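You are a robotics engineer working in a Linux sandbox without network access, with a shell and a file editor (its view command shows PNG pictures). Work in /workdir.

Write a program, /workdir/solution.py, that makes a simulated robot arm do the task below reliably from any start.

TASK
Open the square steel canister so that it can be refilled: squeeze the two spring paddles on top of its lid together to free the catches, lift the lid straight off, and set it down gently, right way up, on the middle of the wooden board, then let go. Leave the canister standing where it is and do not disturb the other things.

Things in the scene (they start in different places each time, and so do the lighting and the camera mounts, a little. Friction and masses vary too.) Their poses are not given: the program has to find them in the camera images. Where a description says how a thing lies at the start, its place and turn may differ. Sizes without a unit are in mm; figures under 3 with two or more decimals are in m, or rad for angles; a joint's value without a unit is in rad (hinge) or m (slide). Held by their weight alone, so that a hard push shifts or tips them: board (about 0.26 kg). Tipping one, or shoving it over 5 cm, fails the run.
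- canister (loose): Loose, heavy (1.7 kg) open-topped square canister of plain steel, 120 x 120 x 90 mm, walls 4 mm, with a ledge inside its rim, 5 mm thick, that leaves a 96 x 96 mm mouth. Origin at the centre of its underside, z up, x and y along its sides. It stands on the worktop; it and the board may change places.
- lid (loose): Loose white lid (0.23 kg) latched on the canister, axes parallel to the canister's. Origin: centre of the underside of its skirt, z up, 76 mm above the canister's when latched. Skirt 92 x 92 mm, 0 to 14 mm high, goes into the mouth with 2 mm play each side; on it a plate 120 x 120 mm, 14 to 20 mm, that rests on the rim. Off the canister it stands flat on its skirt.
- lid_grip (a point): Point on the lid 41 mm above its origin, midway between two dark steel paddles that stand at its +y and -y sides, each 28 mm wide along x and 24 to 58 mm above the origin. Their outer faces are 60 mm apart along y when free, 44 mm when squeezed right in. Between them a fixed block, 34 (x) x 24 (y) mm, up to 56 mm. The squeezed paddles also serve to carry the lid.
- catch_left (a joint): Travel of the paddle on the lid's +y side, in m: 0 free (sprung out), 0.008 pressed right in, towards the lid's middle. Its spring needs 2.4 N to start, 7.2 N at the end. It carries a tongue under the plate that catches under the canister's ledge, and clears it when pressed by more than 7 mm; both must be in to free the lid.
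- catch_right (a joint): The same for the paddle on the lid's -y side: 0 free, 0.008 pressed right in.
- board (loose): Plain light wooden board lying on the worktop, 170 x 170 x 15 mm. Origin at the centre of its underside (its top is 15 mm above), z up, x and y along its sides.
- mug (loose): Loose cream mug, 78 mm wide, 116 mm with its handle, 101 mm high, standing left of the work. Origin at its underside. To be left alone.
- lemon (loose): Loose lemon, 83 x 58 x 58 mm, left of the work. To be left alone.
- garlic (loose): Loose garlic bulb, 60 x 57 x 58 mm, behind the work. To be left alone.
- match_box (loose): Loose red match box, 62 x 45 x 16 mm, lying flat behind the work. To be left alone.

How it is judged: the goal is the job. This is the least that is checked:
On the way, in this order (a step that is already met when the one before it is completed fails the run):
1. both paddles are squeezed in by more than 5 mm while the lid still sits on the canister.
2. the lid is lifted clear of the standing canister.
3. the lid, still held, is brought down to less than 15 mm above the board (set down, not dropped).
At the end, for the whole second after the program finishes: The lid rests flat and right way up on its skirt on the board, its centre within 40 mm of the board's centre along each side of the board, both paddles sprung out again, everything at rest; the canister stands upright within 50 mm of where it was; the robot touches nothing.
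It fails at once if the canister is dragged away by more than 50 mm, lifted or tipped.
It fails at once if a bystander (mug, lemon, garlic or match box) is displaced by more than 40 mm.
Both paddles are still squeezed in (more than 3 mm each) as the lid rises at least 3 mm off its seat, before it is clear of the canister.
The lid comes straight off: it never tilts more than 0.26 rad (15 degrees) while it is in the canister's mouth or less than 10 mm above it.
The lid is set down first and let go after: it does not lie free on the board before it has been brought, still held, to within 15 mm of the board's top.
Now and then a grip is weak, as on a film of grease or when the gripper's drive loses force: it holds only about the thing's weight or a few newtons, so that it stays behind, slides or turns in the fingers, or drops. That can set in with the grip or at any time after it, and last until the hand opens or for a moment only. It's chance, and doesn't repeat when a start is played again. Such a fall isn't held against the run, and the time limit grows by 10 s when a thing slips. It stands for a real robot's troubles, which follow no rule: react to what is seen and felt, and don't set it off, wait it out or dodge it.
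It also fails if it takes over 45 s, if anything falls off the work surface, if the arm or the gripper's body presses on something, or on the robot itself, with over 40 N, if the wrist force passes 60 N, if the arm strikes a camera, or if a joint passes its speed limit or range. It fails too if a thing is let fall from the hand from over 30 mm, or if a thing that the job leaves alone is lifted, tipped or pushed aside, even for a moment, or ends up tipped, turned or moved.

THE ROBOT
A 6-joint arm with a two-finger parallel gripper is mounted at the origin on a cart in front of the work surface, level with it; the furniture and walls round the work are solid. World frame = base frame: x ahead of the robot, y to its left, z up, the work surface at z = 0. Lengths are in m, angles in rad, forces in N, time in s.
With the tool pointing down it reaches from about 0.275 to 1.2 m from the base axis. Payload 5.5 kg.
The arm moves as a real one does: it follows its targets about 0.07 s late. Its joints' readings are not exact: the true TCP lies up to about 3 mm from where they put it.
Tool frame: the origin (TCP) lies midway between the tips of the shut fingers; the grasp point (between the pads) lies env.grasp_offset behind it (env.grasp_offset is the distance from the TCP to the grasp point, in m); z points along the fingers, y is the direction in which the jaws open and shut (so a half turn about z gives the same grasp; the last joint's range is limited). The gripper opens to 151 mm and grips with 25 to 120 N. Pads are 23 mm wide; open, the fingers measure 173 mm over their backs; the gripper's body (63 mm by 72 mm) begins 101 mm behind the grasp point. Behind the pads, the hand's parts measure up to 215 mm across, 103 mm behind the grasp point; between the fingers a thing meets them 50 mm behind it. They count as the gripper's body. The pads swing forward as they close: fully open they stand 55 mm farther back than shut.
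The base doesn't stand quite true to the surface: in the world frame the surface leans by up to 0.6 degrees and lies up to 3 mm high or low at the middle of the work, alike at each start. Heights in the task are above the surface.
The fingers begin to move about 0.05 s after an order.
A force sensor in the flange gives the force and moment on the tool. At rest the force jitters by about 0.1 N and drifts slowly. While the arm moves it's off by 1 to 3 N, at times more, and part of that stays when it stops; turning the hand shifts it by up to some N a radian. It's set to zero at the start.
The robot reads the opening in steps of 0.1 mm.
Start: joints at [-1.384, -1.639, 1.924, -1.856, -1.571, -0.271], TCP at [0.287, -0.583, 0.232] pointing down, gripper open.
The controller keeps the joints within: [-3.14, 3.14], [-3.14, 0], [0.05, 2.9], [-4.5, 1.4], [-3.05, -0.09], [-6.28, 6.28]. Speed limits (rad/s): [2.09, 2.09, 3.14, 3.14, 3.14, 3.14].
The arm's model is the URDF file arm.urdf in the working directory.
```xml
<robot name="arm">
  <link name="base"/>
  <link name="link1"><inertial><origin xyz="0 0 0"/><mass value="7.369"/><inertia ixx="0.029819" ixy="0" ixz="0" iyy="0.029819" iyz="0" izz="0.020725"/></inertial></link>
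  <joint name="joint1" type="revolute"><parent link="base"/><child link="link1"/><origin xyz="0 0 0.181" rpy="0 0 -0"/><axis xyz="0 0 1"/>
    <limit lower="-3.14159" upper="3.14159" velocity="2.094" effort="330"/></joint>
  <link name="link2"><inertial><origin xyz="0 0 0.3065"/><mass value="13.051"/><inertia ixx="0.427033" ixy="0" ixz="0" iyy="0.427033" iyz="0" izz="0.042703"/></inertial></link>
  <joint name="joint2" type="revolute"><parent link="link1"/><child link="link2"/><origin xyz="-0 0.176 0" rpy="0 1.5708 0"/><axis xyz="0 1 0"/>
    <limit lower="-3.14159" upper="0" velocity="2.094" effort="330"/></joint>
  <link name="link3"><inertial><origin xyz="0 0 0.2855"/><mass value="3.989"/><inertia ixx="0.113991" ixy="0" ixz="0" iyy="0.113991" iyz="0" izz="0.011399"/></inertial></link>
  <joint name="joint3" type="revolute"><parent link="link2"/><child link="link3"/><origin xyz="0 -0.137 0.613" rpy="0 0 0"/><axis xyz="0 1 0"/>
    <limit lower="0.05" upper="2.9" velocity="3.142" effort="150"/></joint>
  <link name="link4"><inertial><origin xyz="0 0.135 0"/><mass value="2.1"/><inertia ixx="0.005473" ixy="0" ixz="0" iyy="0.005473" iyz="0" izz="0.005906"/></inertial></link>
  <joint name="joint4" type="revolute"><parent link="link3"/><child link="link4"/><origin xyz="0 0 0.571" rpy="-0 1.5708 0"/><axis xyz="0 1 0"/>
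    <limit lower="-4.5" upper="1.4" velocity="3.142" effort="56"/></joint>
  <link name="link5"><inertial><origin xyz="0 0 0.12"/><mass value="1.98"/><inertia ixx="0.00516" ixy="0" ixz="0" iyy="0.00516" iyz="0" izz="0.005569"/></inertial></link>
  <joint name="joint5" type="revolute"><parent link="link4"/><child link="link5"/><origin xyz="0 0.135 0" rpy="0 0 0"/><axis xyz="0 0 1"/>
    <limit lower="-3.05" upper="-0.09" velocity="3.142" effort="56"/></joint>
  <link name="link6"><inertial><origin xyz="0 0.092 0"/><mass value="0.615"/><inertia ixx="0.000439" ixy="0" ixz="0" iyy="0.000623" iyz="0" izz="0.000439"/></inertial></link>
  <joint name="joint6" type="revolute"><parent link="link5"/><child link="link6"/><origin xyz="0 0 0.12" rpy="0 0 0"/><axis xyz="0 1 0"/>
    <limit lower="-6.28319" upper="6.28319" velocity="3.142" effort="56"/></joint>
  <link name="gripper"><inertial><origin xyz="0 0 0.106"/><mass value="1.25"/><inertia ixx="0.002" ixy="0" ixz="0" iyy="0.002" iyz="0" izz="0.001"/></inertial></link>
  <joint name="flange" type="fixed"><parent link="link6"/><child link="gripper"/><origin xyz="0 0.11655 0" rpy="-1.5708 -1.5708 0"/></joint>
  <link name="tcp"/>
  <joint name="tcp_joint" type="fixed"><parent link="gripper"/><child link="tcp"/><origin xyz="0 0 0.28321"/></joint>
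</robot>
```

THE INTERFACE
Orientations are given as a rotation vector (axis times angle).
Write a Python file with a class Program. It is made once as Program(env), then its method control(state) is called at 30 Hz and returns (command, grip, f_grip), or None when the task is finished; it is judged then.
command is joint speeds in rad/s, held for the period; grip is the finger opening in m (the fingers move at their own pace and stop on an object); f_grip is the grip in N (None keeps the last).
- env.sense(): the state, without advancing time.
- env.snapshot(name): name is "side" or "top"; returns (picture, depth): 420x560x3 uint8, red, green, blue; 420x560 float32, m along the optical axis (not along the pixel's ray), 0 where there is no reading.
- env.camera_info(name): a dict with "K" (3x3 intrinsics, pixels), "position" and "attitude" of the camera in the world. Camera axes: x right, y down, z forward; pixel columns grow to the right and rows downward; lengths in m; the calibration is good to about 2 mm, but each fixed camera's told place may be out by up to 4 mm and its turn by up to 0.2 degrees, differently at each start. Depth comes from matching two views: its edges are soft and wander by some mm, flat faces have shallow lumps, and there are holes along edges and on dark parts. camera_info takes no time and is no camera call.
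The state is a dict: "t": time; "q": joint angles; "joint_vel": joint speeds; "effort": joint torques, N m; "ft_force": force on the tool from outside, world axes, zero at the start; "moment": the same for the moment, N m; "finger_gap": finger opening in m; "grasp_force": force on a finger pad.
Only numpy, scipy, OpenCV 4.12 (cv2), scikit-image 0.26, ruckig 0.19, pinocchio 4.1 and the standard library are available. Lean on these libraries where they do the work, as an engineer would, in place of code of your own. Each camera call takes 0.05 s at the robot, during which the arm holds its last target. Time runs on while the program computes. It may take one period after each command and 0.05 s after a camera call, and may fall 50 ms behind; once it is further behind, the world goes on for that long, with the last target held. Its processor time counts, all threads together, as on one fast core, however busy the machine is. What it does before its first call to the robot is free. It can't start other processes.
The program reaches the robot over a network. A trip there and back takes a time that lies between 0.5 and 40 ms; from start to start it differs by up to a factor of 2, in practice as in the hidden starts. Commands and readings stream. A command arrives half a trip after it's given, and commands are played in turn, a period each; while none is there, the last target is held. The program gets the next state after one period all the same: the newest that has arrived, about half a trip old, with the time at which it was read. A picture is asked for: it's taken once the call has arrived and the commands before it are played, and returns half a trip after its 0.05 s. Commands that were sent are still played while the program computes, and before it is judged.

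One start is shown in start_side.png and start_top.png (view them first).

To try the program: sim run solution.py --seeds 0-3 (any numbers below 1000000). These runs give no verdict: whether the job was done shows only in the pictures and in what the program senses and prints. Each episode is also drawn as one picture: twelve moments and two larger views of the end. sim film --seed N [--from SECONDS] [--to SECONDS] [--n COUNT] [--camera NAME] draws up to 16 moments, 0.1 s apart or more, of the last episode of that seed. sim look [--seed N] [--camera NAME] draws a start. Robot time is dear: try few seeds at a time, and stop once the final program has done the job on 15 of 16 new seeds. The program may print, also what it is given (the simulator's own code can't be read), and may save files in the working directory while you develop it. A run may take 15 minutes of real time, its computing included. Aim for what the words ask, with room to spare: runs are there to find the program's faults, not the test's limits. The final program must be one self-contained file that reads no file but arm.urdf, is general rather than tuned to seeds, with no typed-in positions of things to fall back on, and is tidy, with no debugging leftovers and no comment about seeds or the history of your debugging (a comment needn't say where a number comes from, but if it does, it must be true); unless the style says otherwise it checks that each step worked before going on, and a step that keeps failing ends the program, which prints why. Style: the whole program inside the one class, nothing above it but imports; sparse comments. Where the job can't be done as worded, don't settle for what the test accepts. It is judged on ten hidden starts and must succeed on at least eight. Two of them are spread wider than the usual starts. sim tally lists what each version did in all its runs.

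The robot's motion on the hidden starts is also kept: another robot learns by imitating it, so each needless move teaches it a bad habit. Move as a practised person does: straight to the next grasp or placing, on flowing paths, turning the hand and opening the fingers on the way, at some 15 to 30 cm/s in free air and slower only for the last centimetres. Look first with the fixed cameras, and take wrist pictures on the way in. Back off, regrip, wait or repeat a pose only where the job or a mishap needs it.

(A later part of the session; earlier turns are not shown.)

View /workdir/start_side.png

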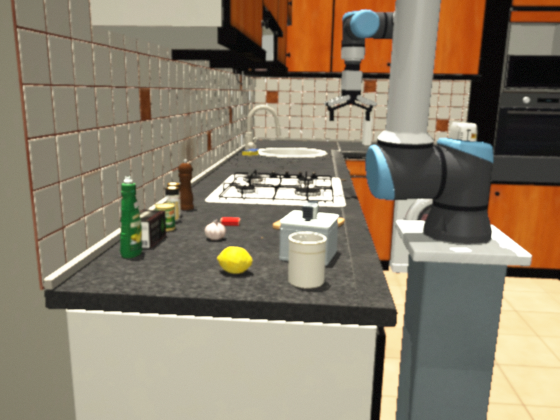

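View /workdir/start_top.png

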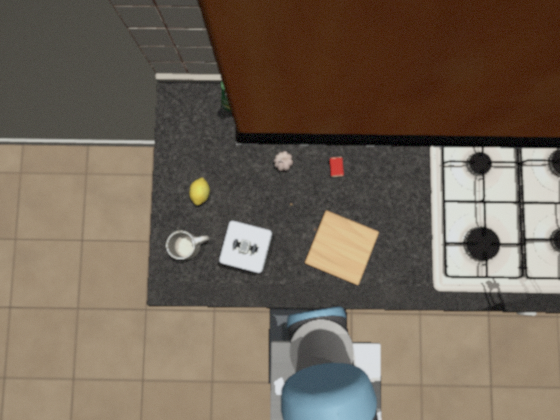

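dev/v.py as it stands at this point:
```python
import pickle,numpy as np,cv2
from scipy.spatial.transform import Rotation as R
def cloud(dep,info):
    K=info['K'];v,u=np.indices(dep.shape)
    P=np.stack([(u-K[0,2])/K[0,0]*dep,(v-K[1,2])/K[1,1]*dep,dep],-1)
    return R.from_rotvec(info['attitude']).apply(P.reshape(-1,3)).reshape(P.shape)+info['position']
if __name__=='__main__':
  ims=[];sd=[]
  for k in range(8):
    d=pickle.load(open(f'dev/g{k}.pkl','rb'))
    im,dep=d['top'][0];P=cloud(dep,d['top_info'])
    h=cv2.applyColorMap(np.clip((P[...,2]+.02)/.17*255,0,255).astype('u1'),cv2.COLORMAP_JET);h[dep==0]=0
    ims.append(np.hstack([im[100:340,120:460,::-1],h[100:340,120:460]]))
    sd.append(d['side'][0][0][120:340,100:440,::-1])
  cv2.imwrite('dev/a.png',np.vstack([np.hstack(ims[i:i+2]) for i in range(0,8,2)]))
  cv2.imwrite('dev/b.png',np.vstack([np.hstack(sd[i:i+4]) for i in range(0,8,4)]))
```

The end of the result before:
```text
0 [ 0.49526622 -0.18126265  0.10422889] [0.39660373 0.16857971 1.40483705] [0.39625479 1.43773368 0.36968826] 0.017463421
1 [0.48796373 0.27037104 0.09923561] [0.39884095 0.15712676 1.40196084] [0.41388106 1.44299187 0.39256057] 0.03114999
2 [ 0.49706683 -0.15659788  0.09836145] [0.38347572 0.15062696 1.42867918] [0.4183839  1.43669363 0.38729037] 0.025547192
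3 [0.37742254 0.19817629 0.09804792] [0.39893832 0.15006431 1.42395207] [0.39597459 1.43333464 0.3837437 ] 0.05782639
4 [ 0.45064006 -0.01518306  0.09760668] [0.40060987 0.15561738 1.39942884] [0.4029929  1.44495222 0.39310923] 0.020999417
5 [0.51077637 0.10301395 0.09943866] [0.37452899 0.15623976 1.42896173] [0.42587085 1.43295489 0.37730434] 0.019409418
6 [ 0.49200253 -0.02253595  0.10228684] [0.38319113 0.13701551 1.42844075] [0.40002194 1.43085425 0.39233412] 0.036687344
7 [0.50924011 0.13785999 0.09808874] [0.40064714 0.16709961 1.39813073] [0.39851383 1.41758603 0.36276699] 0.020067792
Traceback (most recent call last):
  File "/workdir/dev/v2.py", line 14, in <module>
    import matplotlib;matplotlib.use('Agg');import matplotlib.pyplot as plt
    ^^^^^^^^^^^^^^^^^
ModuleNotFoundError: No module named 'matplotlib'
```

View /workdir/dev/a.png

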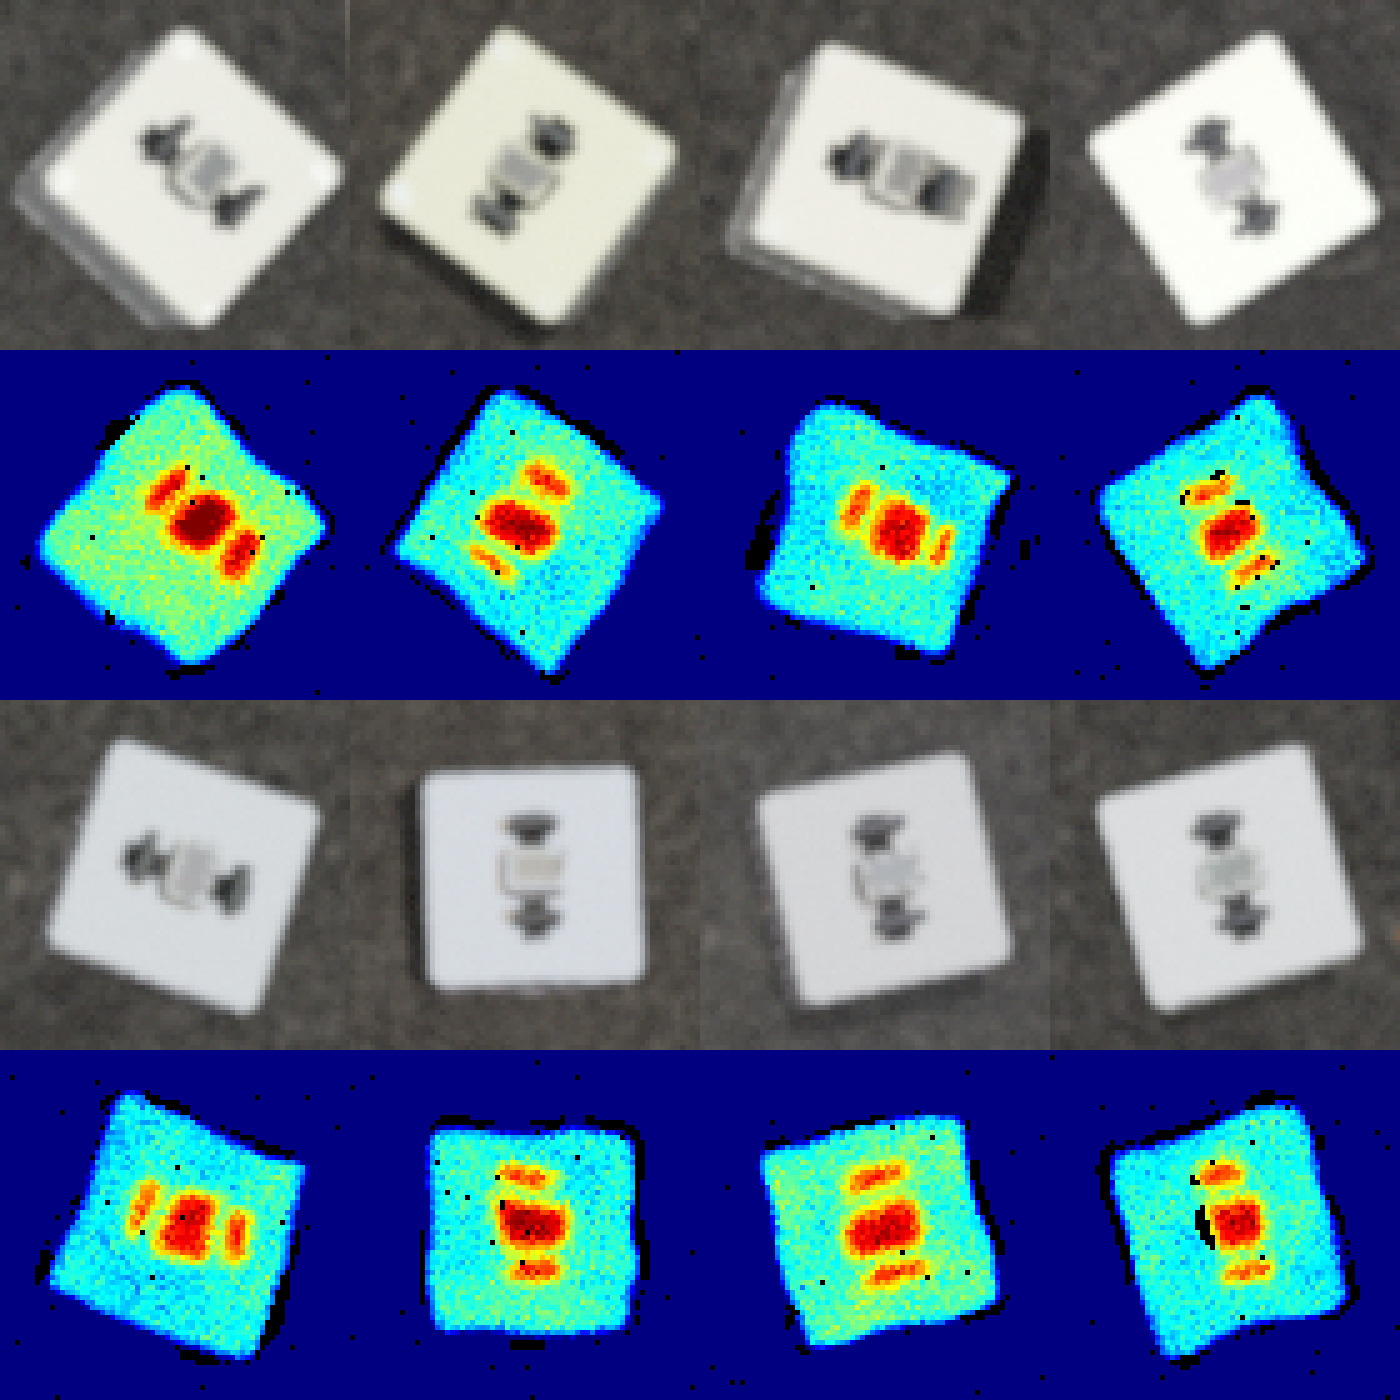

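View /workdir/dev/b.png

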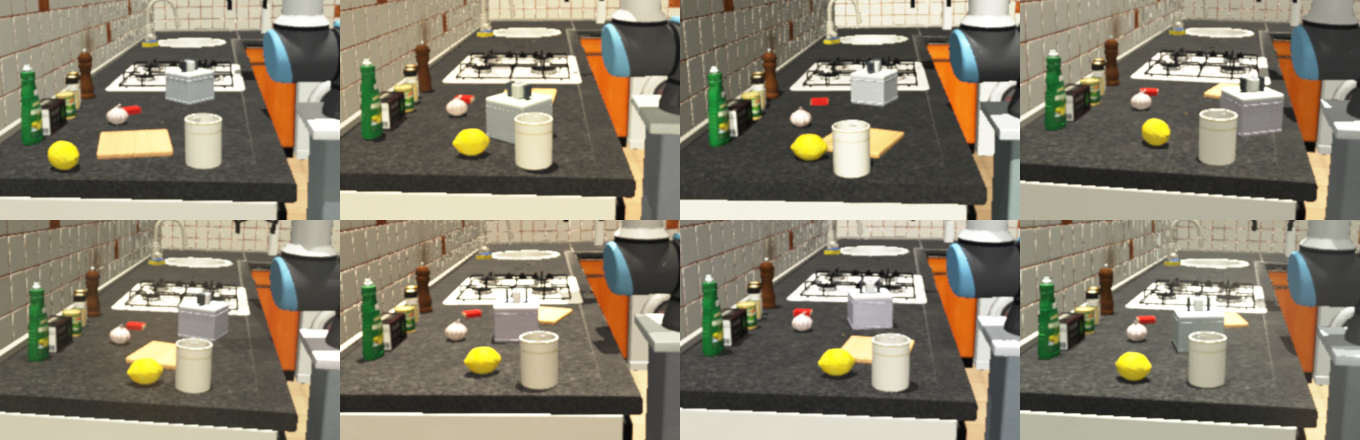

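```bash
cd /workdir; cat > dev/v3.py <<'E'
import sys;sys.path.insert(0,'dev')
from v import *
A=np.full((700,700,3),255,'u1');B=np.full((700,1100,3),255,'u1')
for k in range(8):
  d=pickle.load(open(f'dev/g{k}.pkl','rb'))
  for n in('top','side'):
    im,dep=d[n][0];P=cloud(dep,d[n+'_info'])[dep>0];c=im[dep>0][:,::-1]
    if k==0:
      m=(abs(P[:,1])<1.09)&(P[:,2]>-.1)&(P[:,2]<1.29)&(P[:,0]>-.3)&(P[:,0]<1.09)
      A[(650-P[m,2]*500).astype(int),(150+P[m,0]*500).astype(int)]=c[m]*.8
      m&=P[:,2]>.15
      B[(550-P[m,0]*500).astype(int),(550-P[m,1]*500).astype(int)]=cv2.applyColorMap((P[m,2]/1.3*255).astype('u1')[:,None],cv2.COLORMAP_JET)[:,0]
    if n=='top':
      m=(P[:,0]>.3)&(P[:,0]<.6)&(abs(P[:,1])<.4)&(abs(P[:,2])<.01)
      co=np.linalg.lstsq(np.c_[P[m,0]-.45,P[m,1],np.ones(m.sum())],P[m,2],rcond=None)[0];print(k,co.round(4),end=' ')
    else:
      m=(P[:,0]>.3)&(P[:,0]<.6)&(abs(P[:,1])<.4)&(abs(P[:,2])<.01)
      co=np.linalg.lstsq(np.c_[P[m,0]-.45,P[m,1],np.ones(m.sum())],P[m,2],rcond=None)[0];print(co.round(4))
for i in range(0,1100,50): A[:,i%700]=200;A[i%700]=200;B[:,i]=200;B[i%700]=200
cv2.imwrite('dev/b.png',np.hstack([A,B]))
E
python3 dev/v3.py
```

View /workdir/dev/b.png

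```text
0 [-0.0037 -0.0015  0.0063] [0.0047 0.0009 0.0004]
1 [-0.0041 -0.0011  0.0044] [ 0.0031 -0.0065  0.0043]
2 [-0.0009 -0.0018  0.0031] [ 0.008  -0.0032 -0.0018]
3 [-0.0063 -0.007   0.0022] [-0.0056 -0.0052  0.0069]
4 [-0.0036 -0.0043  0.0022] [0.002  0.0003 0.0001]
5 [-0.0035 -0.0033  0.0038] [-0.0082 -0.0056  0.0029]
6 [-0.0017 -0.0035  0.0047] [-0.0031 -0.0018  0.0056]
7 [ 0.0001 -0.0041  0.0023] [ 0.0038 -0.0043  0.0071]
```

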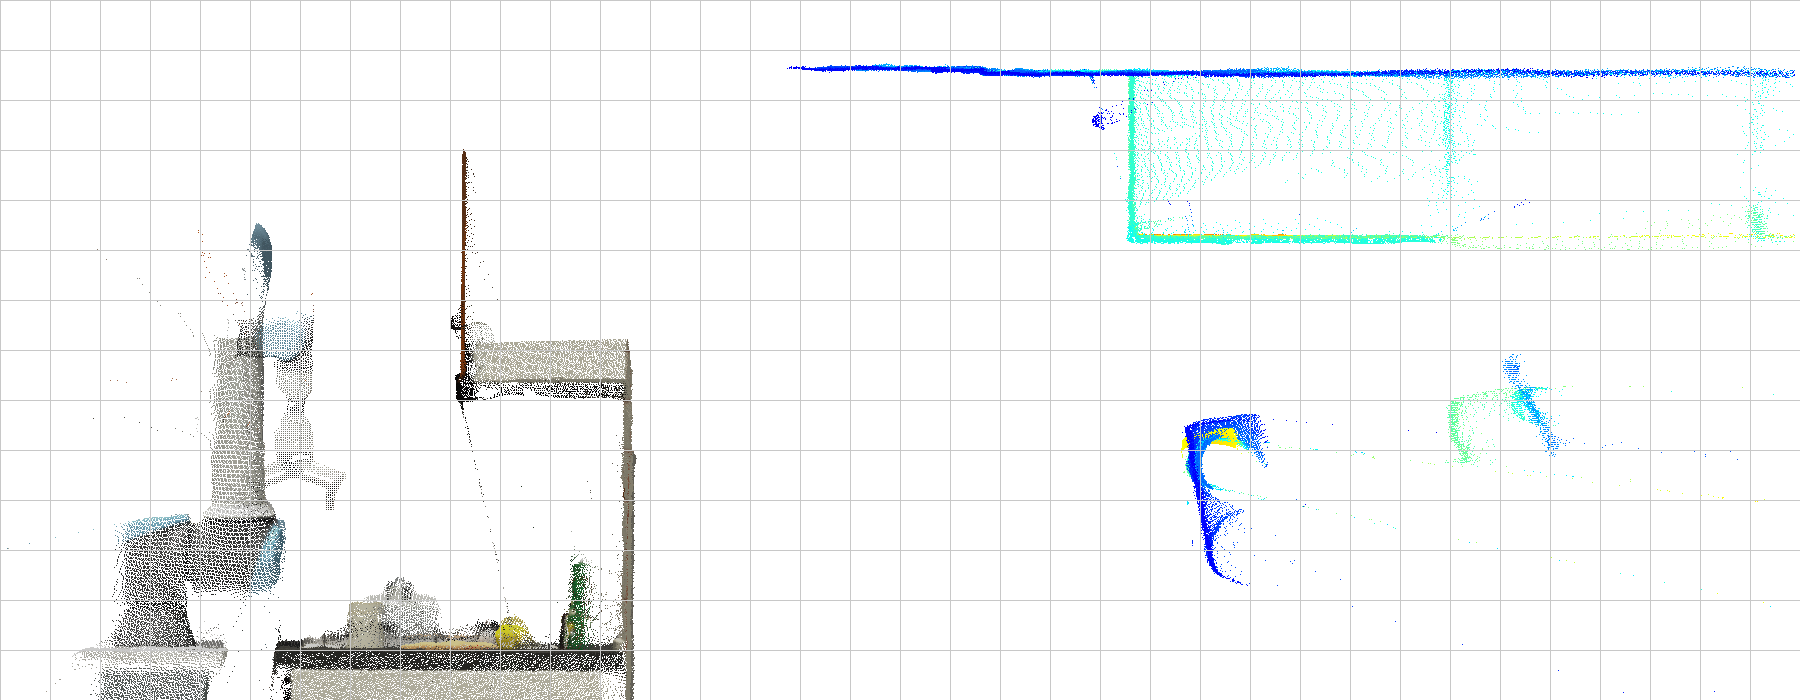

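```bash
cd /workdir; cat > dev/v4.py <<'E'
import sys;sys.path.insert(0,'dev')
from v import *
from scipy import ndimage as N
for k in range(8):
    d=pickle.load(open(f'dev/g{k}.pkl','rb'))
    im,dep=d['top'][0];P=cloud(dep,d['top_info']);hsv=cv2.cvtColor(im,cv2.COLOR_RGB2HSV)
    m=(abs(P[...,2]-.019)<.007)&(P[...,0]>.25)&(abs(P[...,1])<.45)&(dep>0)
    m=N.binary_opening(N.binary_closing(m),iterations=5);l,n=N.label(m);i=np.argmax(np.bincount(l.ravel())[1:])+1
    print(k,np.mean(P[l==i],0).round(3),np.percentile(hsv[l==i],[10,50,90],axis=0).ravel(), 'hood',np.percentile(P[(P[...,2]>.45)&(P[...,2]<.6)&(P[...,0]>.5)&(abs(P[...,1])<.3)&(dep>0)][:,[0,2]],[1,10,50],axis=0).round(3).ravel())
    a,b=d['top'][0][1],d['top'][1][1];ok=(l==i)&(a>0)&(b>0);print('   noise',np.std((a-b)[ok]),np.std(P[...,2][ok]))
    im,dep=d['side'][0];P=cloud(dep,d['side_info']);m=(P[...,2]>.45)&(P[...,2]<.6)&(P[...,0]>.5)&(P[...,0]<.7)&(abs(P[...,1])<.4)&(dep>0);print('   side',np.percentile(P[m][:,[0,2]],[1,5,50],axis=0).round(3).ravel())
E
python3 dev/v4.py; time sim look --seed 20 --camera top; sim tally; ls pics
```

```text
0 [0.599 0.321 0.025] [ 16.  79. 199.  17.  82. 225.  17.  85. 235.] hood [0.613 0.496 0.616 0.537 0.624 0.552]
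   noise 0.0045603137 0.004241240524241066
   side [0.614 0.498 0.615 0.501 0.63  0.554]
1 [ 0.483 -0.085  0.026] [ 18.  90. 218.  19.  92. 230.  19.  95. 235.] hood [0.608 0.484 0.61  0.533 0.619 0.549]
   noise 0.0044467314 0.0036173087266554555
   side [0.611 0.507 0.613 0.512 0.632 0.556]
2 [0.51  0.282 0.024] [ 18.  81. 221.  18.  85. 234.  19.  89. 239.] hood [0.614 0.482 0.616 0.534 0.626 0.551]
   noise 0.0044838707 0.003570443029228348
   side [0.616 0.499 0.618 0.501 0.633 0.556]
3 [ 0.419 -0.158  0.022] [ 18.   74.  219.6  18.   76.  232.   18.   80.  238. ] hood [0.611 0.49  0.615 0.536 0.623 0.55 ]
   noise 0.0047001336 0.0035912903424850083
   side [0.608 0.51  0.611 0.512 0.627 0.557]
4 [0.523 0.231 0.023] [ 23.  57. 211.  26.  65. 213.  29.  73. 214.] hood [0.607 0.484 0.609 0.533 0.618 0.547]
   noise 0.0044099675 0.0033202206876375077
   side [0.614 0.502 0.616 0.504 0.632 0.556]
5 [ 0.457 -0.115  0.025] [ 24.  60. 208.  27.  66. 212.  29.  72. 214.] hood [0.61  0.479 0.612 0.531 0.621 0.549]
   noise 0.0046643214 0.0038875663975379616
   side [0.61  0.506 0.611 0.509 0.63  0.556]
6 [0.452 0.247 0.024] [ 22.   52.  207.   25.   60.  212.   28.4  67.  213. ] hood [0.611 0.487 0.613 0.535 0.622 0.551]
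   noise 0.0045700744 0.0037097794025759746
   side [0.605 0.506 0.608 0.51  0.627 0.557]
7 [ 0.477 -0.15   0.022] [ 19.  72. 211.  21.  80. 216.  23.  87. 217.] hood [0.612 0.489 0.615 0.534 0.623 0.548]
   noise 0.0045540156 0.0035206411038545167
   side [0.614 0.508 0.616 0.51  0.633 0.56 ]
picture: /workdir/pics/look_1.png
version 1, dev/grab.py: 1 runs, on seeds 0; peak wrist force 0 N, highest fall 0 mm, largest shift of a thing to be left alone 0 mm
version 2, dev/grab.py: 7 runs, on seeds 1-7; peak wrist force 0 N, highest fall 0 mm, largest shift of a thing to be left alone 0 mm
The program as it stands hasn't run.
look_1.png

real	0m5.451s
user	0m0.062s
sys	0m0.016s
```

```bash
cd /workdir; for s in $(seq 21 55); do sim look --seed $s --camera top >/dev/null; done; python3 - <<'E'
import cv2,numpy as np
ims=[]
for i in range(1,37):
    a=cv2.imread(f'pics/look_{i}.png'); 
    a=cv2.resize(a,(560,420))[110:320,130:460].copy(); cv2.putText(a,str(19+i),(5,205),0,.6,(0,255,255),2); ims.append(a)
cv2.imwrite('dev/a.png',np.vstack([np.hstack(ims[i:i+6]) for i in range(0,36,6)]))
E
```

View /workdir/dev/a.png

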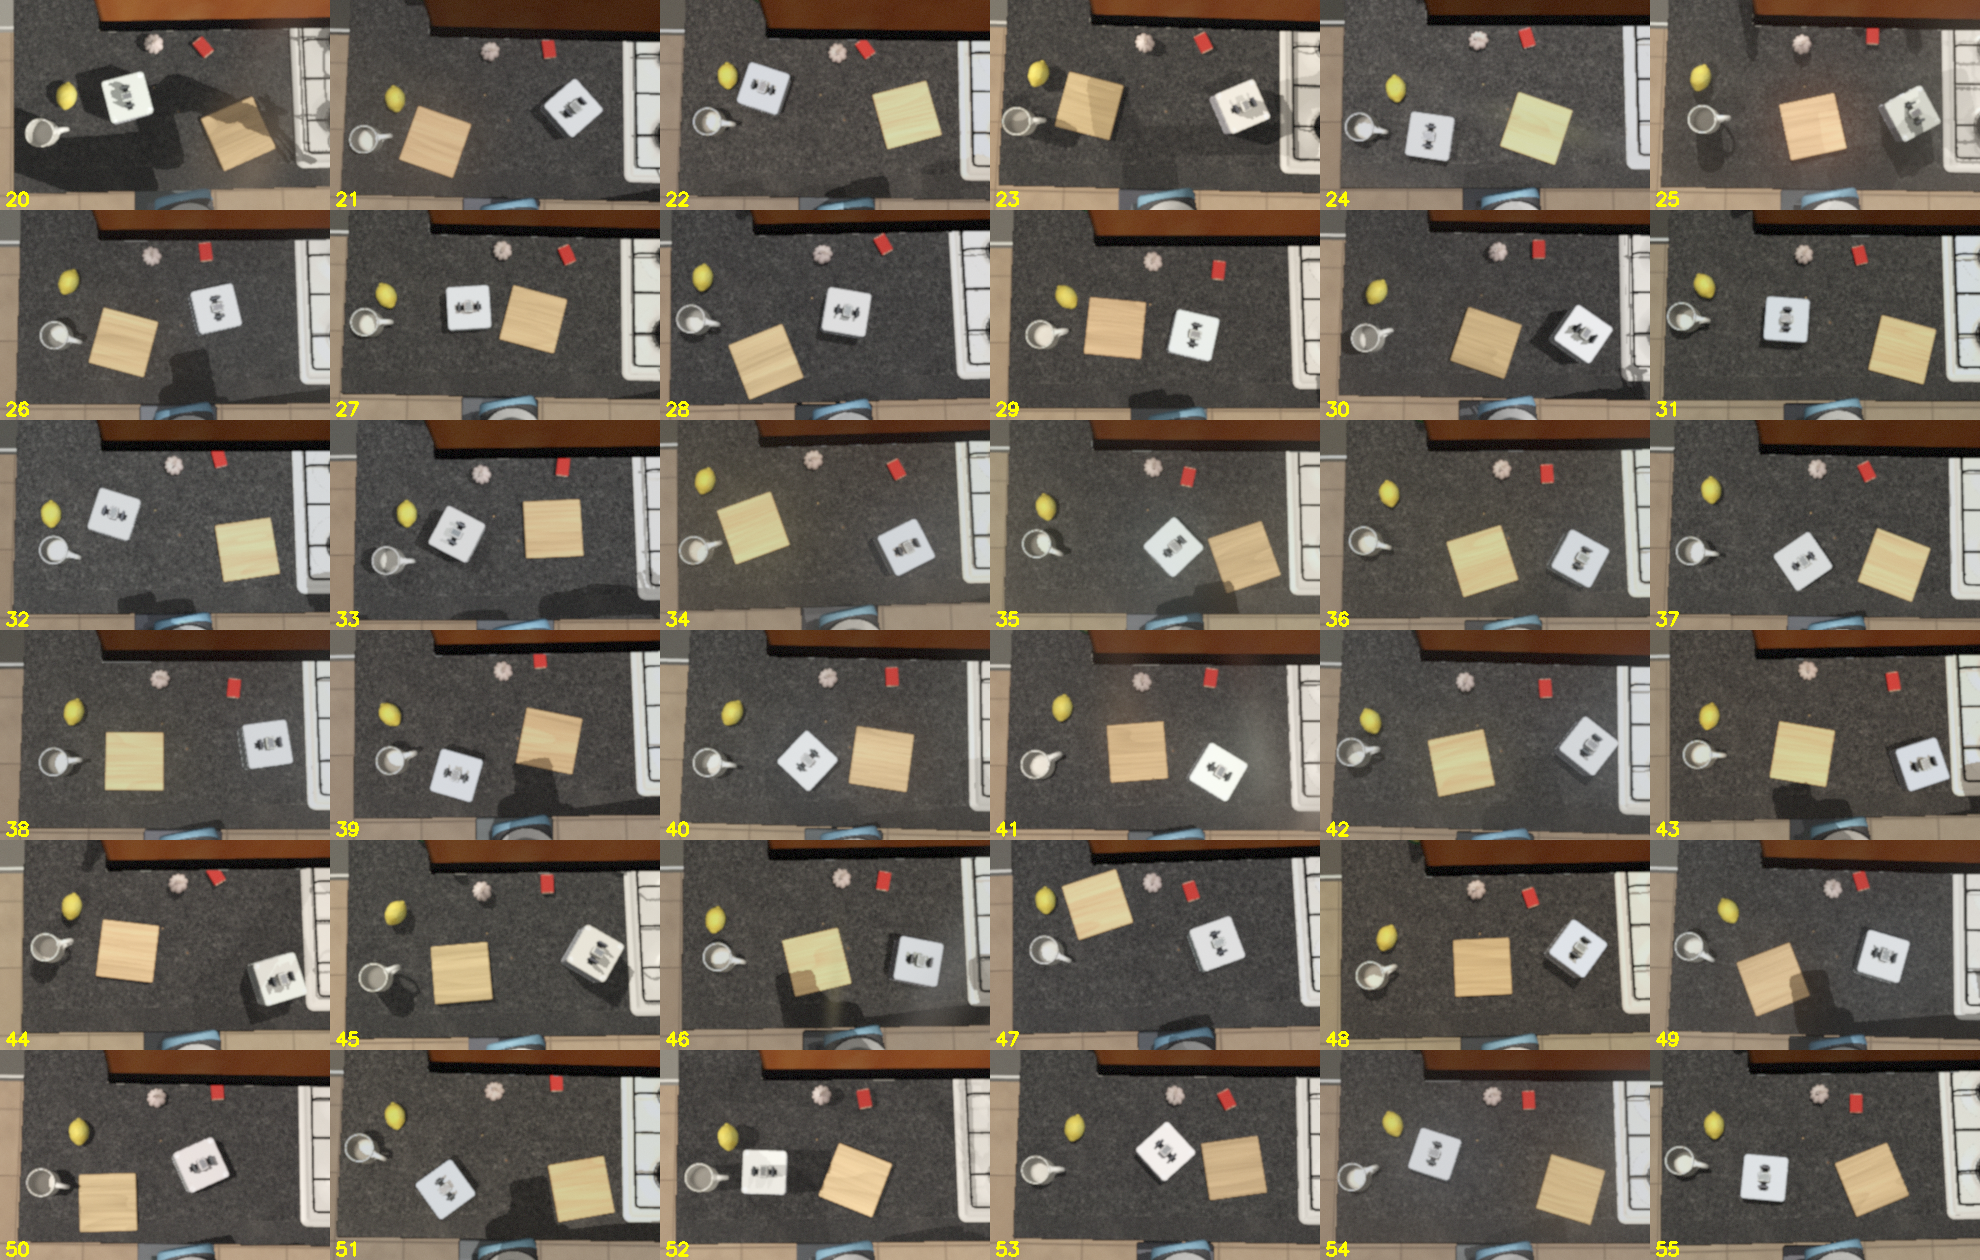

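```bash
cd /workdir; cat > solution.py <<'E'
from types import SimpleNamespace

import cv2
import numpy as np
import pinocchio as pin
import ruckig
from scipy import ndimage, optimize
from scipy.spatial import cKDTree
from scipy.spatial.transform import Rotation


class Program:
    """Squeezes the lid's paddles, lifts the lid off the canister and sets it on the board."""

    DT = 1 / 30
    UP = np.array([0.0, 0.0, 1.0])

    PLATE_SIDE, PLATE_TOP, BLOCK_RISE = 0.120, 0.020, 0.036
    BOARD_SIDE, BOARD_TOP = 0.170, 0.015
    CANISTER_TOP, SEAT = 0.090, 0.076
    FREE_GAP, SQUEEZED_GAP = 0.060, 0.044

    PAD_HEIGHT = 0.046  # above the lid's origin; keeps the fingertips off the plate
    OPEN_GAP, GRIP_FORCE = 0.086, 35.0
    FINGER_LINK = 0.080
    WRIST_LENGTH, WRIST_ROOM = 0.382, 0.068
    CRUISE, ACCEL, JERK = 0.28, 0.7, 5.0
    JOINT_SPEED = 0.8 * np.array([2.09, 2.09, 3.14, 3.14, 3.14, 3.14])
    ATTEMPTS = 4

    def __init__(self, env):
        self.env = env
        self.model = pin.buildModelFromUrdf("arm.urdf")
        self.data = self.model.createData()
        self.tcp = self.model.getFrameId("tcp")
        swing = self.FINGER_LINK - np.sqrt(self.FINGER_LINK**2 - (self.SQUEEZED_GAP / 2) ** 2)
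        self.pad_offset = env.grasp_offset + swing
        self.state = env.sense()
        self.q = np.array(self.state["q"])
        self.pos, self.rot = self.hand_pose(self.q)
        self.home = self.pos.copy()
        self.grip = self.state["finger_gap"]
        self.steps = self.job()

    def control(self, state):
        self.state = state
        return next(self.steps, None)

    # ---- the job

    def job(self):
        top = self.view("top")
        self.survey(top, self.view("side"))
        board, lid = self.find_board(top), self.find_lid(top)
        if board is None or lid is None:
            print("Stopped: cannot find the", "board" if board is None else "lid")
            return
        self.canister = lid.pos.copy()
        for _ in range(self.ATTEMPTS):
            grasp, place = self.choose_grasp(lid, board)
            trouble = yield from self.reach(lid, grasp)
            trouble = trouble or (yield from self.squeeze())
            trouble = trouble or (yield from self.carry(lid, board, place))
            yield from self.let_go()
            if not trouble:
                yield from self.travel([self.pos + 0.07 * self.UP])
                yield from self.pause(0.1)
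                print("Done: the lid is on the board")
                return
            print(f"{self.state['t']:.1f} s: {trouble}")
            lid = yield from self.look_again()
            if lid is None:
                print("Stopped: the lid is not lying anywhere that it can be gripped")
                return
        print("Stopped after", self.ATTEMPTS, "attempts:", trouble)

    def reach(self, lid, rot):
        goal = lid.pos + self.PAD_HEIGHT * lid.normal
        self.grip = self.OPEN_GAP
        path = self.route([self.pos, goal + 0.10 * lid.normal, goal], [(0.16, 0.06)])
        bias = None
        for left in self.follow(path, rot, slow_end=(0.02, 0.07), turn=(0.0, 0.05)):
            if left > 0.035 or bias is None:
                bias = self.force()
            elif (self.force() - bias) @ lid.normal > 12:
                return "the fingers met something on the way down"
            yield self.command()
        yield from self.pause(0.1)

    def squeeze(self):
        bias = self.force()
        jaw = self.rot[:, 1]
        for k in range(60):
            self.grip = max(self.grip - 0.04 * self.DT, 0.03)
            push = (self.force() - bias) @ jaw
            self.pos = self.pos + jaw * np.clip(0.003 * push, -0.02, 0.02) * self.DT
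            yield self.command()
        if not self.holding():
            return "the paddles did not go in"

    def carry(self, lid, board, rot):
        start = self.pos.copy()
        goal = board.pos + (self.PAD_HEIGHT + self.BOARD_TOP) * self.UP
        height = start[2] + 0.06
        over = [np.r_[start[:2], height], np.r_[goal[:2], height]]
        path = self.route([start, *over, goal - 0.01 * self.UP], [(0.035, 0.06), (0.06, 0.06)])
        bias = self.force()
        for left in self.follow(path, rot, slow_start=(0.01, 0.04), slow_end=(0.018, 0.015), turn=(0.04, 0.05)):
            if not self.holding():
                return "the lid slipped"
            if left > 0.04:
                bias = self.force()
            elif (self.force() - bias)[2] > 5:
                break
            yield self.command()
        else:
            return "no contact"
        yield from self.pause(0.3)

    def let_go(self):
        self.grip = self.OPEN_GAP
        for _ in range(30):
            if self.state["finger_gap"] > self.FREE_GAP + 0.012:
                return
            yield self.command()

    def look_again(self):
        aside = Rotation.from_rotvec(-0.6 * self.UP).apply(self.pos)
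        aside[2] = self.home[2]
        yield from self.travel([np.r_[self.pos[:2], aside[2]], aside], [(0.04, 0.08)])
        return self.find_lid(self.view("top"))

    def holding(self):
        return abs(self.state["finger_gap"] - self.SQUEEZED_GAP) < 0.003

    def force(self):
        return np.array(self.state["ft_force"])

    def choose_grasp(self, lid, board):
        """Hand attitudes at the lid and the board: upright, unless the wrist needs room under the cupboards."""
        grasps = [lid.rot @ np.diag(d) for d in ([1, -1, -1], [-1, 1, -1])]
        upright = max(grasps, key=lambda r: r[:, 1] @ self.rot[:, 1])
        level = Rotation.align_vectors([self.UP], [lid.normal])[0].as_matrix()
        lean, turn = (g.ravel() for g in np.meshgrid(np.radians(np.arange(-45, 46, 3)), np.radians(np.arange(-90, 91, 10))))
        at_lid = upright @ Rotation.from_rotvec(np.outer(lean, [0, 1, 0])).as_matrix()
        at_board = Rotation.from_rotvec(np.outer(turn, self.UP)).as_matrix() @ level @ at_lid
        cost = np.abs(lean) + 0.15 * np.abs(turn)
        height = lid.pos[2] + self.PAD_HEIGHT + 0.08
        for place, rot in ((lid.pos, at_lid), (board.pos, at_board)):
            wrist = np.r_[place[:2], height] - self.WRIST_LENGTH * rot[:, :, 2]
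            room = np.hypot(*np.maximum(self.overhang - wrist[:, [0, 2]], 0).T)
            cost += 80 * np.maximum(self.WRIST_ROOM - room, 0)
        best = np.argmin(cost)
        return at_lid[best], at_board[best]

    # ---- motion

    def hand_pose(self, q):
        """Pose of the point between the pads when they hold the squeezed paddles."""
        pin.framesForwardKinematics(self.model, self.data, q)
        frame = self.data.oMf[self.tcp]
        return frame.translation - self.pad_offset * frame.rotation[:, 2], frame.rotation.copy()

    def command(self):
        q = self.q.copy()
        tcp = self.pos + self.pad_offset * self.rot[:, 2]
        for _ in range(3):
            jac = pin.computeFrameJacobian(self.model, self.data, q, self.tcp, pin.LOCAL_WORLD_ALIGNED)
            frame = pin.updateFramePlacement(self.model, self.data, self.tcp)
            error = np.r_[tcp - frame.translation, pin.log3(self.rot @ frame.rotation.T)]
            q += np.linalg.solve(jac.T @ jac + 1e-6 * np.eye(6), jac.T @ error)
        speed = (q - self.q) / self.DT
        speed /= max(1.0, np.max(np.abs(speed) / self.JOINT_SPEED))
        self.q = self.q + speed * self.DT
        return speed, self.grip, self.GRIP_FORCE

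    def pause(self, seconds):
        for _ in range(round(seconds / self.DT)):
            yield self.command()

    def travel(self, points, corners=(), rot=None):
        for _ in self.follow(self.route([self.pos, *points], corners), self.rot if rot is None else rot):
            yield self.command()

    @staticmethod
    def route(points, corners):
        """Straight lines through the points, each corner rounded over the lengths (before, after)."""
        path = [points[0]]
        u = np.linspace(0, 1, 60)[:, None]
        for i, (before, after) in enumerate(corners, 1):
            corner = points[i]
            back, ahead = path[-1] - corner, points[i + 1] - corner
            share = 1.0 if i == len(corners) else 0.5
            a = corner + back * min(1.0, before / (np.linalg.norm(back) + 1e-9))
            b = corner + ahead * min(share, after / (np.linalg.norm(ahead) + 1e-9))
            path.extend((1 - u) ** 2 * a + 2 * u * (1 - u) * corner + u**2 * b)
        return np.array([*path, points[-1]])

    def follow(self, path, rot, slow_start=None, slow_end=None, turn=(0.0, 0.0)):
        """Steps the hand's target along the path, yielding the length left.

        slow_start and slow_end are (length, speed); turn is the length at each end on which the hand does not turn.
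        """
        along = np.r_[0, np.cumsum(np.linalg.norm(np.diff(path, axis=0), axis=1))]
        length = along[-1]
        first, twist = self.rot, pin.log3(rot @ self.rot.T)
        span = max(length - sum(turn), 0.01)
        cruise = np.clip(0.9 * span / (np.linalg.norm(twist) + 1e-9), 0.05, self.CRUISE)
        legs = [(*slow_start, slow_start[1])] if slow_start else []
        if slow_end:
            legs += [(length - slow_end[0], cruise, min(slow_end[1], cruise)), (length, slow_end[1], 0.0)]
        else:
            legs += [(length, cruise, 0.0)]
        timer, now, step = ruckig.Ruckig(1, self.DT), ruckig.InputParameter(1), ruckig.OutputParameter(1)
        now.current_position, now.max_acceleration, now.max_jerk = [0.0], [self.ACCEL], [self.JERK]
        for end, top_speed, end_speed in legs:
            now.target_position, now.max_velocity, now.target_velocity = [end], [top_speed], [end_speed]
            working = True
            while working:
                working = timer.update(now, step) == ruckig.Result.Working
                step.pass_to_input(now)
                s = step.new_position[0]
                u = np.clip((s - turn[0]) / span, 0, 1)
                self.pos = np.array([np.interp(s, along, axis) for axis in path.T])
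                self.rot = pin.exp3(twist * u * u * (3 - 2 * u)) @ first
                yield length - s

    # ---- seeing

    def view(self, name):
        picture, depth = self.env.snapshot(name)
        info = self.env.camera_info(name)
        rot, pos = Rotation.from_rotvec(info["attitude"]).as_matrix(), np.array(info["position"])
        row, col = np.nonzero(depth > 0)
        rays = np.c_[col, row, np.ones(len(row))] @ (rot @ np.linalg.inv(info["K"])).T
        points = pos + rays * depth[row, col, None]
        near = (points[:, 0] > 0.26) & (points[:, 0] < 0.85) & (np.abs(points[:, 1]) < 0.6) & (points[:, 2] > -0.03)
        return SimpleNamespace(
            picture=picture.astype(np.float32), pos=pos, projection=info["K"] @ rot.T,
            points=points[near], colours=picture[row[near], col[near]].astype(np.float32))

    @staticmethod
    def fit_plane(points, bands):
        """Coefficients of z = a x + b y + c, refitted to the points within each band in turn."""
        terms = np.c_[points[:, :2], np.ones(len(points))]
        plane = np.array([0, 0, np.median(points[:, 2])])
        for band in bands:
            near = np.abs(points[:, 2] - terms @ plane) < band
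            if near.sum() > 10:
                plane = np.linalg.lstsq(terms[near], points[near, 2], rcond=None)[0]
        return plane, near.mean()

    def survey(self, top, side):
        """Measures the worktop's plane and the lower front edge (x, z) of the wall cupboards."""
        dark = (top.colours.max(axis=1) < 120) & (np.abs(top.points[:, 2]) < 0.02)
        self.worktop, _ = self.fit_plane(top.points[dark][::3], (0.012, 0.008, 0.008))
        points = np.vstack([top.points, side.points])
        high = points[(points[:, 0] > 0.5) & (points[:, 2] > 0.4) & (points[:, 2] < 0.7) & (np.abs(points[:, 1]) < 0.4)]
        self.overhang = np.percentile(high[:, [0, 2]], 2, axis=0) if len(high) > 100 else np.array([9.0, 9.0])

    def floor(self, points):
        return points[..., :2] @ self.worktop[:2] + self.worktop[2]

    def fit_square(self, view, shade, centre, normal, side):
        """Centre and axes of the bright square of the given side that lies near centre, in the given plane."""
        base = Rotation.align_vectors([normal], [self.UP])[0].as_matrix()
        run = np.linspace(-0.42, 0.42, 14) * side
        edges = [np.outer(run, [-y, x]) + np.outer(np.full(14, side / 2 + d), [x, y])
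                 for d in (-0.003, 0.003) for x, y in ((1, 0), (0, 1), (-1, 0), (0, -1))]
        probes = np.vstack(edges) @ [1, 1j]

        def contrast(poses):
            flat = (poses[:, 0] + 1j * poses[:, 1])[:, None] + np.exp(1j * poses[:, 2:] / side) * probes
            points = centre + flat.real[..., None] * base[:, 0] + flat.imag[..., None] * base[:, 1]
            pixels = ((points - view.pos) @ view.projection.T).astype(np.float32)
            seen = cv2.remap(shade, pixels[..., 0] / pixels[..., 2], pixels[..., 1] / pixels[..., 2], cv2.INTER_LINEAR)
            inside, outside = np.split(seen, 2, axis=1)
            return (inside - outside).mean(axis=1)

        shifts = np.arange(-0.012, 0.013, 0.004)
        grid = np.stack(np.meshgrid(shifts, shifts, side * np.radians(np.arange(0, 90, 5))), -1).reshape(-1, 3)
        pose = grid[np.argmax(contrast(grid))]
        simplex = pose + 0.003 * np.vstack([np.zeros(3), np.eye(3)])
        pose = optimize.minimize(lambda p: -contrast(p[None])[0], pose, method="Nelder-Mead",
                                 options={"initial_simplex": simplex, "xatol": 1e-4, "fatol": 0.1}).x
        return centre + base[:, :2] @ pose[:2], base @ pin.exp3(self.UP * pose[2] / side)

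    def find_board(self, view):
        red, _, blue = view.colours.T
        rise = view.points[:, 2] - self.floor(view.points)
        wood = view.points[(np.abs(rise - self.BOARD_TOP - 0.003) < 0.012) & (red > 1.15 * blue + 10)][::2]
        if len(wood) < 300:
            return None
        centre = np.median(wood, axis=0)
        for _ in range(4):
            near = np.linalg.norm(wood[:, :2] - centre[:2], axis=1) < 0.75 * self.BOARD_SIDE
            if near.sum() < 300:
                return None
            centre = wood[near].mean(axis=0)
        shade = view.picture[..., 0] - view.picture[..., 2]
        centre, rot = self.fit_square(view, shade, centre, self.UP, self.BOARD_SIDE)
        return SimpleNamespace(pos=np.r_[centre[:2], self.floor(centre)], rot=rot)

    def find_lid(self, view):
        """The lid is a flat white ring of plate with the block standing in its middle."""
        keep = view.points[:, 2] - self.floor(view.points)
        keep = (keep > 0.008) & (keep < 0.2)
        points, colours = view.points[keep], view.colours[keep]
        white = (colours.min(axis=1) > 90) & (colours.min(axis=1) > 0.82 * colours.max(axis=1))
        tree = cKDTree(points[:, :2])

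        cell = 0.005
        index = ((points[:, :2] - points[:, :2].min(axis=0)) / cell).astype(int)
        count, total = np.zeros((2, *(index.max(axis=0) + 1)))
        np.add.at(count, tuple(index.T), 1)
        np.add.at(total, tuple(index.T), points[:, 2])
        relief = ndimage.gaussian_filter(total, 1.5) / (ndimage.gaussian_filter(count, 1.5) + 0.3)
        peaks = np.argwhere((relief == ndimage.maximum_filter(relief, 5)) & (relief > 0.035))

        best, best_score = None, 0.5
        for peak in points[:, :2].min(axis=0) + (peaks + 0.5) * cell:
            around = np.array(tree.query_ball_point(peak, 0.09), int)
            centre, normal = np.r_[peak, 0.0], self.UP
            for _ in range(3):
                offset = points[around] - centre
                radius = np.linalg.norm(offset - np.outer(offset @ normal, normal), axis=1)
                ring = around[(radius > 0.038) & (radius < 0.054)]
                if white[ring].sum() < 150:
                    break
                plane, _ = self.fit_plane(points[ring[white[ring]]], (0.04, 0.015, 0.008, 0.008))
                normal = np.r_[-plane[:2], 1] / np.hypot(np.hypot(*plane[:2]), 1)
                rise = (points[:, 2] - points[:, :2] @ plane[:2] - plane[2]) * normal[2]
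                raised = around[(radius < 0.042) & (np.abs(rise[around] - self.BLOCK_RISE + 0.006) < 0.015)]
                if len(raised) < 40:
                    break
                centre = (points[raised] - np.outer(rise[raised], normal)).mean(axis=0)
            else:
                score = np.sum(white[ring] & (np.abs(rise[ring]) < 0.008)) / max(len(ring), 450)
                if score > best_score:
                    best, best_score = (centre, normal, points[raised]), score
        if best is None:
            return None
        centre, normal, raised = best
        tilt = np.arccos(normal[2])
        if tilt < 0.08:
            normal = self.UP
        centre, rot = self.fit_square(view, view.picture.min(axis=2), centre, normal, self.PLATE_SIDE)
        spread = ((raised - centre) @ rot[:, :2]).std(axis=0)
        if spread[0] > spread[1]:
            rot = rot @ pin.exp3(self.UP * np.pi / 2)
        return SimpleNamespace(pos=centre - self.PLATE_TOP * normal, rot=rot, normal=normal, dbg=(best_score, tilt, spread))
E
cat > dev/off.py <<'E'
import sys,pickle,time,glob,numpy as np,cv2;sys.path.insert(0,'.')
from solution import Program
np.set_printoptions(precision=4,suppress=True,linewidth=160)
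class E:
    grasp_offset=.018
    def __init__(s,d): s.d=d;s.i=0
    def sense(s): return s.d['st']
    def snapshot(s,n): return s.d[n][s.i]
    def camera_info(s,n): return s.d[n+'_info']
tiles=[]
for f in sorted(glob.glob(sys.argv[1])):
    d=pickle.load(open(f,'rb'));e=E(d);p=Program(e)
    t=time.process_time();top=p.view('top');p.survey(top,p.view('side'));b=p.find_board(top);l=p.find_lid(top);g=p.choose_grasp(l,b);t=time.process_time()-t
    print(f,'%.2f'%t,p.overhang,b.pos,l.pos,'h%.4f'%(l.pos[2]-p.floor(l.pos)),np.round(np.hstack(getattr(l,'dbg',[0])),3),g[0][:,2],g[1][:,2])
    im=cv2.resize(d['top'][0][0][...,::-1],None,fx=3,fy=3,interpolation=cv2.INTER_CUBIC)
    def px(P): q=(P-top.pos)@top.projection.T; return np.round((q[:,:2]/q[:,2:]+.5)*3-.5).astype(np.int32)
    sq=np.array([[1,1,0],[1,-1,0],[-1,-1,0],[-1,1,0]])
    cv2.polylines(im,[px(l.pos+[0,0,.02]+.06*sq@l.rot.T),px(b.pos+[0,0,.021]+.085*sq@b.rot.T),px(l.pos+[0,0,.058]+(sq*[.014,.03,0])@l.rot.T)],True,(0,0,255))
    for o in (l,b):
        u,v=px(o.pos[None]+[0,0,.02])[0];tiles.append(im[v-120:v+120,u-120:u+120])
while len(tiles)%8: tiles.append(tiles[0]*0)
cv2.imwrite('dev/a.png',np.vstack([np.hstack(tiles[i:i+8]) for i in range(0,len(tiles),8)]))
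E
OMP_NUM_THREADS=1 python3 dev/off.py 'dev/g*.pkl'
```

View /workdir/dev/a.png

```text
dev/g0.pkl 0.22 [0.6149 0.5033] [0.6006 0.3162 0.0068] [ 0.4991 -0.1904  0.0844] h0.0765 [0.988 0.011 0.019 0.009] [ 0.1151 -0.1059 -0.9877] [ 0.1444 -0.0601 -0.9877]
dev/g1.pkl 0.18 [0.6097 0.512 ] [ 0.4849 -0.0881  0.0044] [0.4899 0.2732 0.0789] h0.0745 [0.992 0.038 0.01  0.017] [ 0.  0. -1.] [ 0.  0. -1.]
dev/g2.pkl 0.28 [0.6154 0.5034] [0.5141 0.2838 0.0023] [ 0.4996 -0.166   0.0777] h0.0749 [0.953 0.017 0.017 0.009] [ 0.  0. -1.] [ 0.  0. -1.]
dev/g3.pkl 0.30 [0.6131 0.5131] [ 0.4216 -0.1569  0.0033] [0.3775 0.1969 0.0778] h0.0762 [0.978 0.014 0.016 0.009] [ 0.  0. -1.] [ 0.  0. -1.]
dev/g4.pkl 0.29 [0.6085 0.5062] [0.5304 0.2294 0.0003] [ 0.4552 -0.019   0.0772] h0.0754 [0.992 0.041 0.018 0.01 ] [ 0.  0. -1.] [ 0.  0. -1.]
dev/g5.pkl 0.22 [0.6107 0.509 ] [ 0.4588 -0.119   0.0045] [0.5153 0.1024 0.0787] h0.0751 [0.986 0.039 0.018 0.01 ] [ 0.  0. -1.] [ 0.  0. -1.]
dev/g6.pkl 0.25 [0.6111 0.5113] [0.4565 0.2512 0.0044] [ 0.4935 -0.0276  0.0818] h0.0761 [0.981 0.005 0.017 0.011] [ 0.  0. -1.] [ 0.  0. -1.]
dev/g7.pkl 0.29 [0.6138 0.5114] [ 0.4783 -0.1498  0.0021] [0.5119 0.1378 0.078 ] h0.0766 [0.99  0.012 0.019 0.008] [ 0.  0. -1.] [ 0.  0. -1.]
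```

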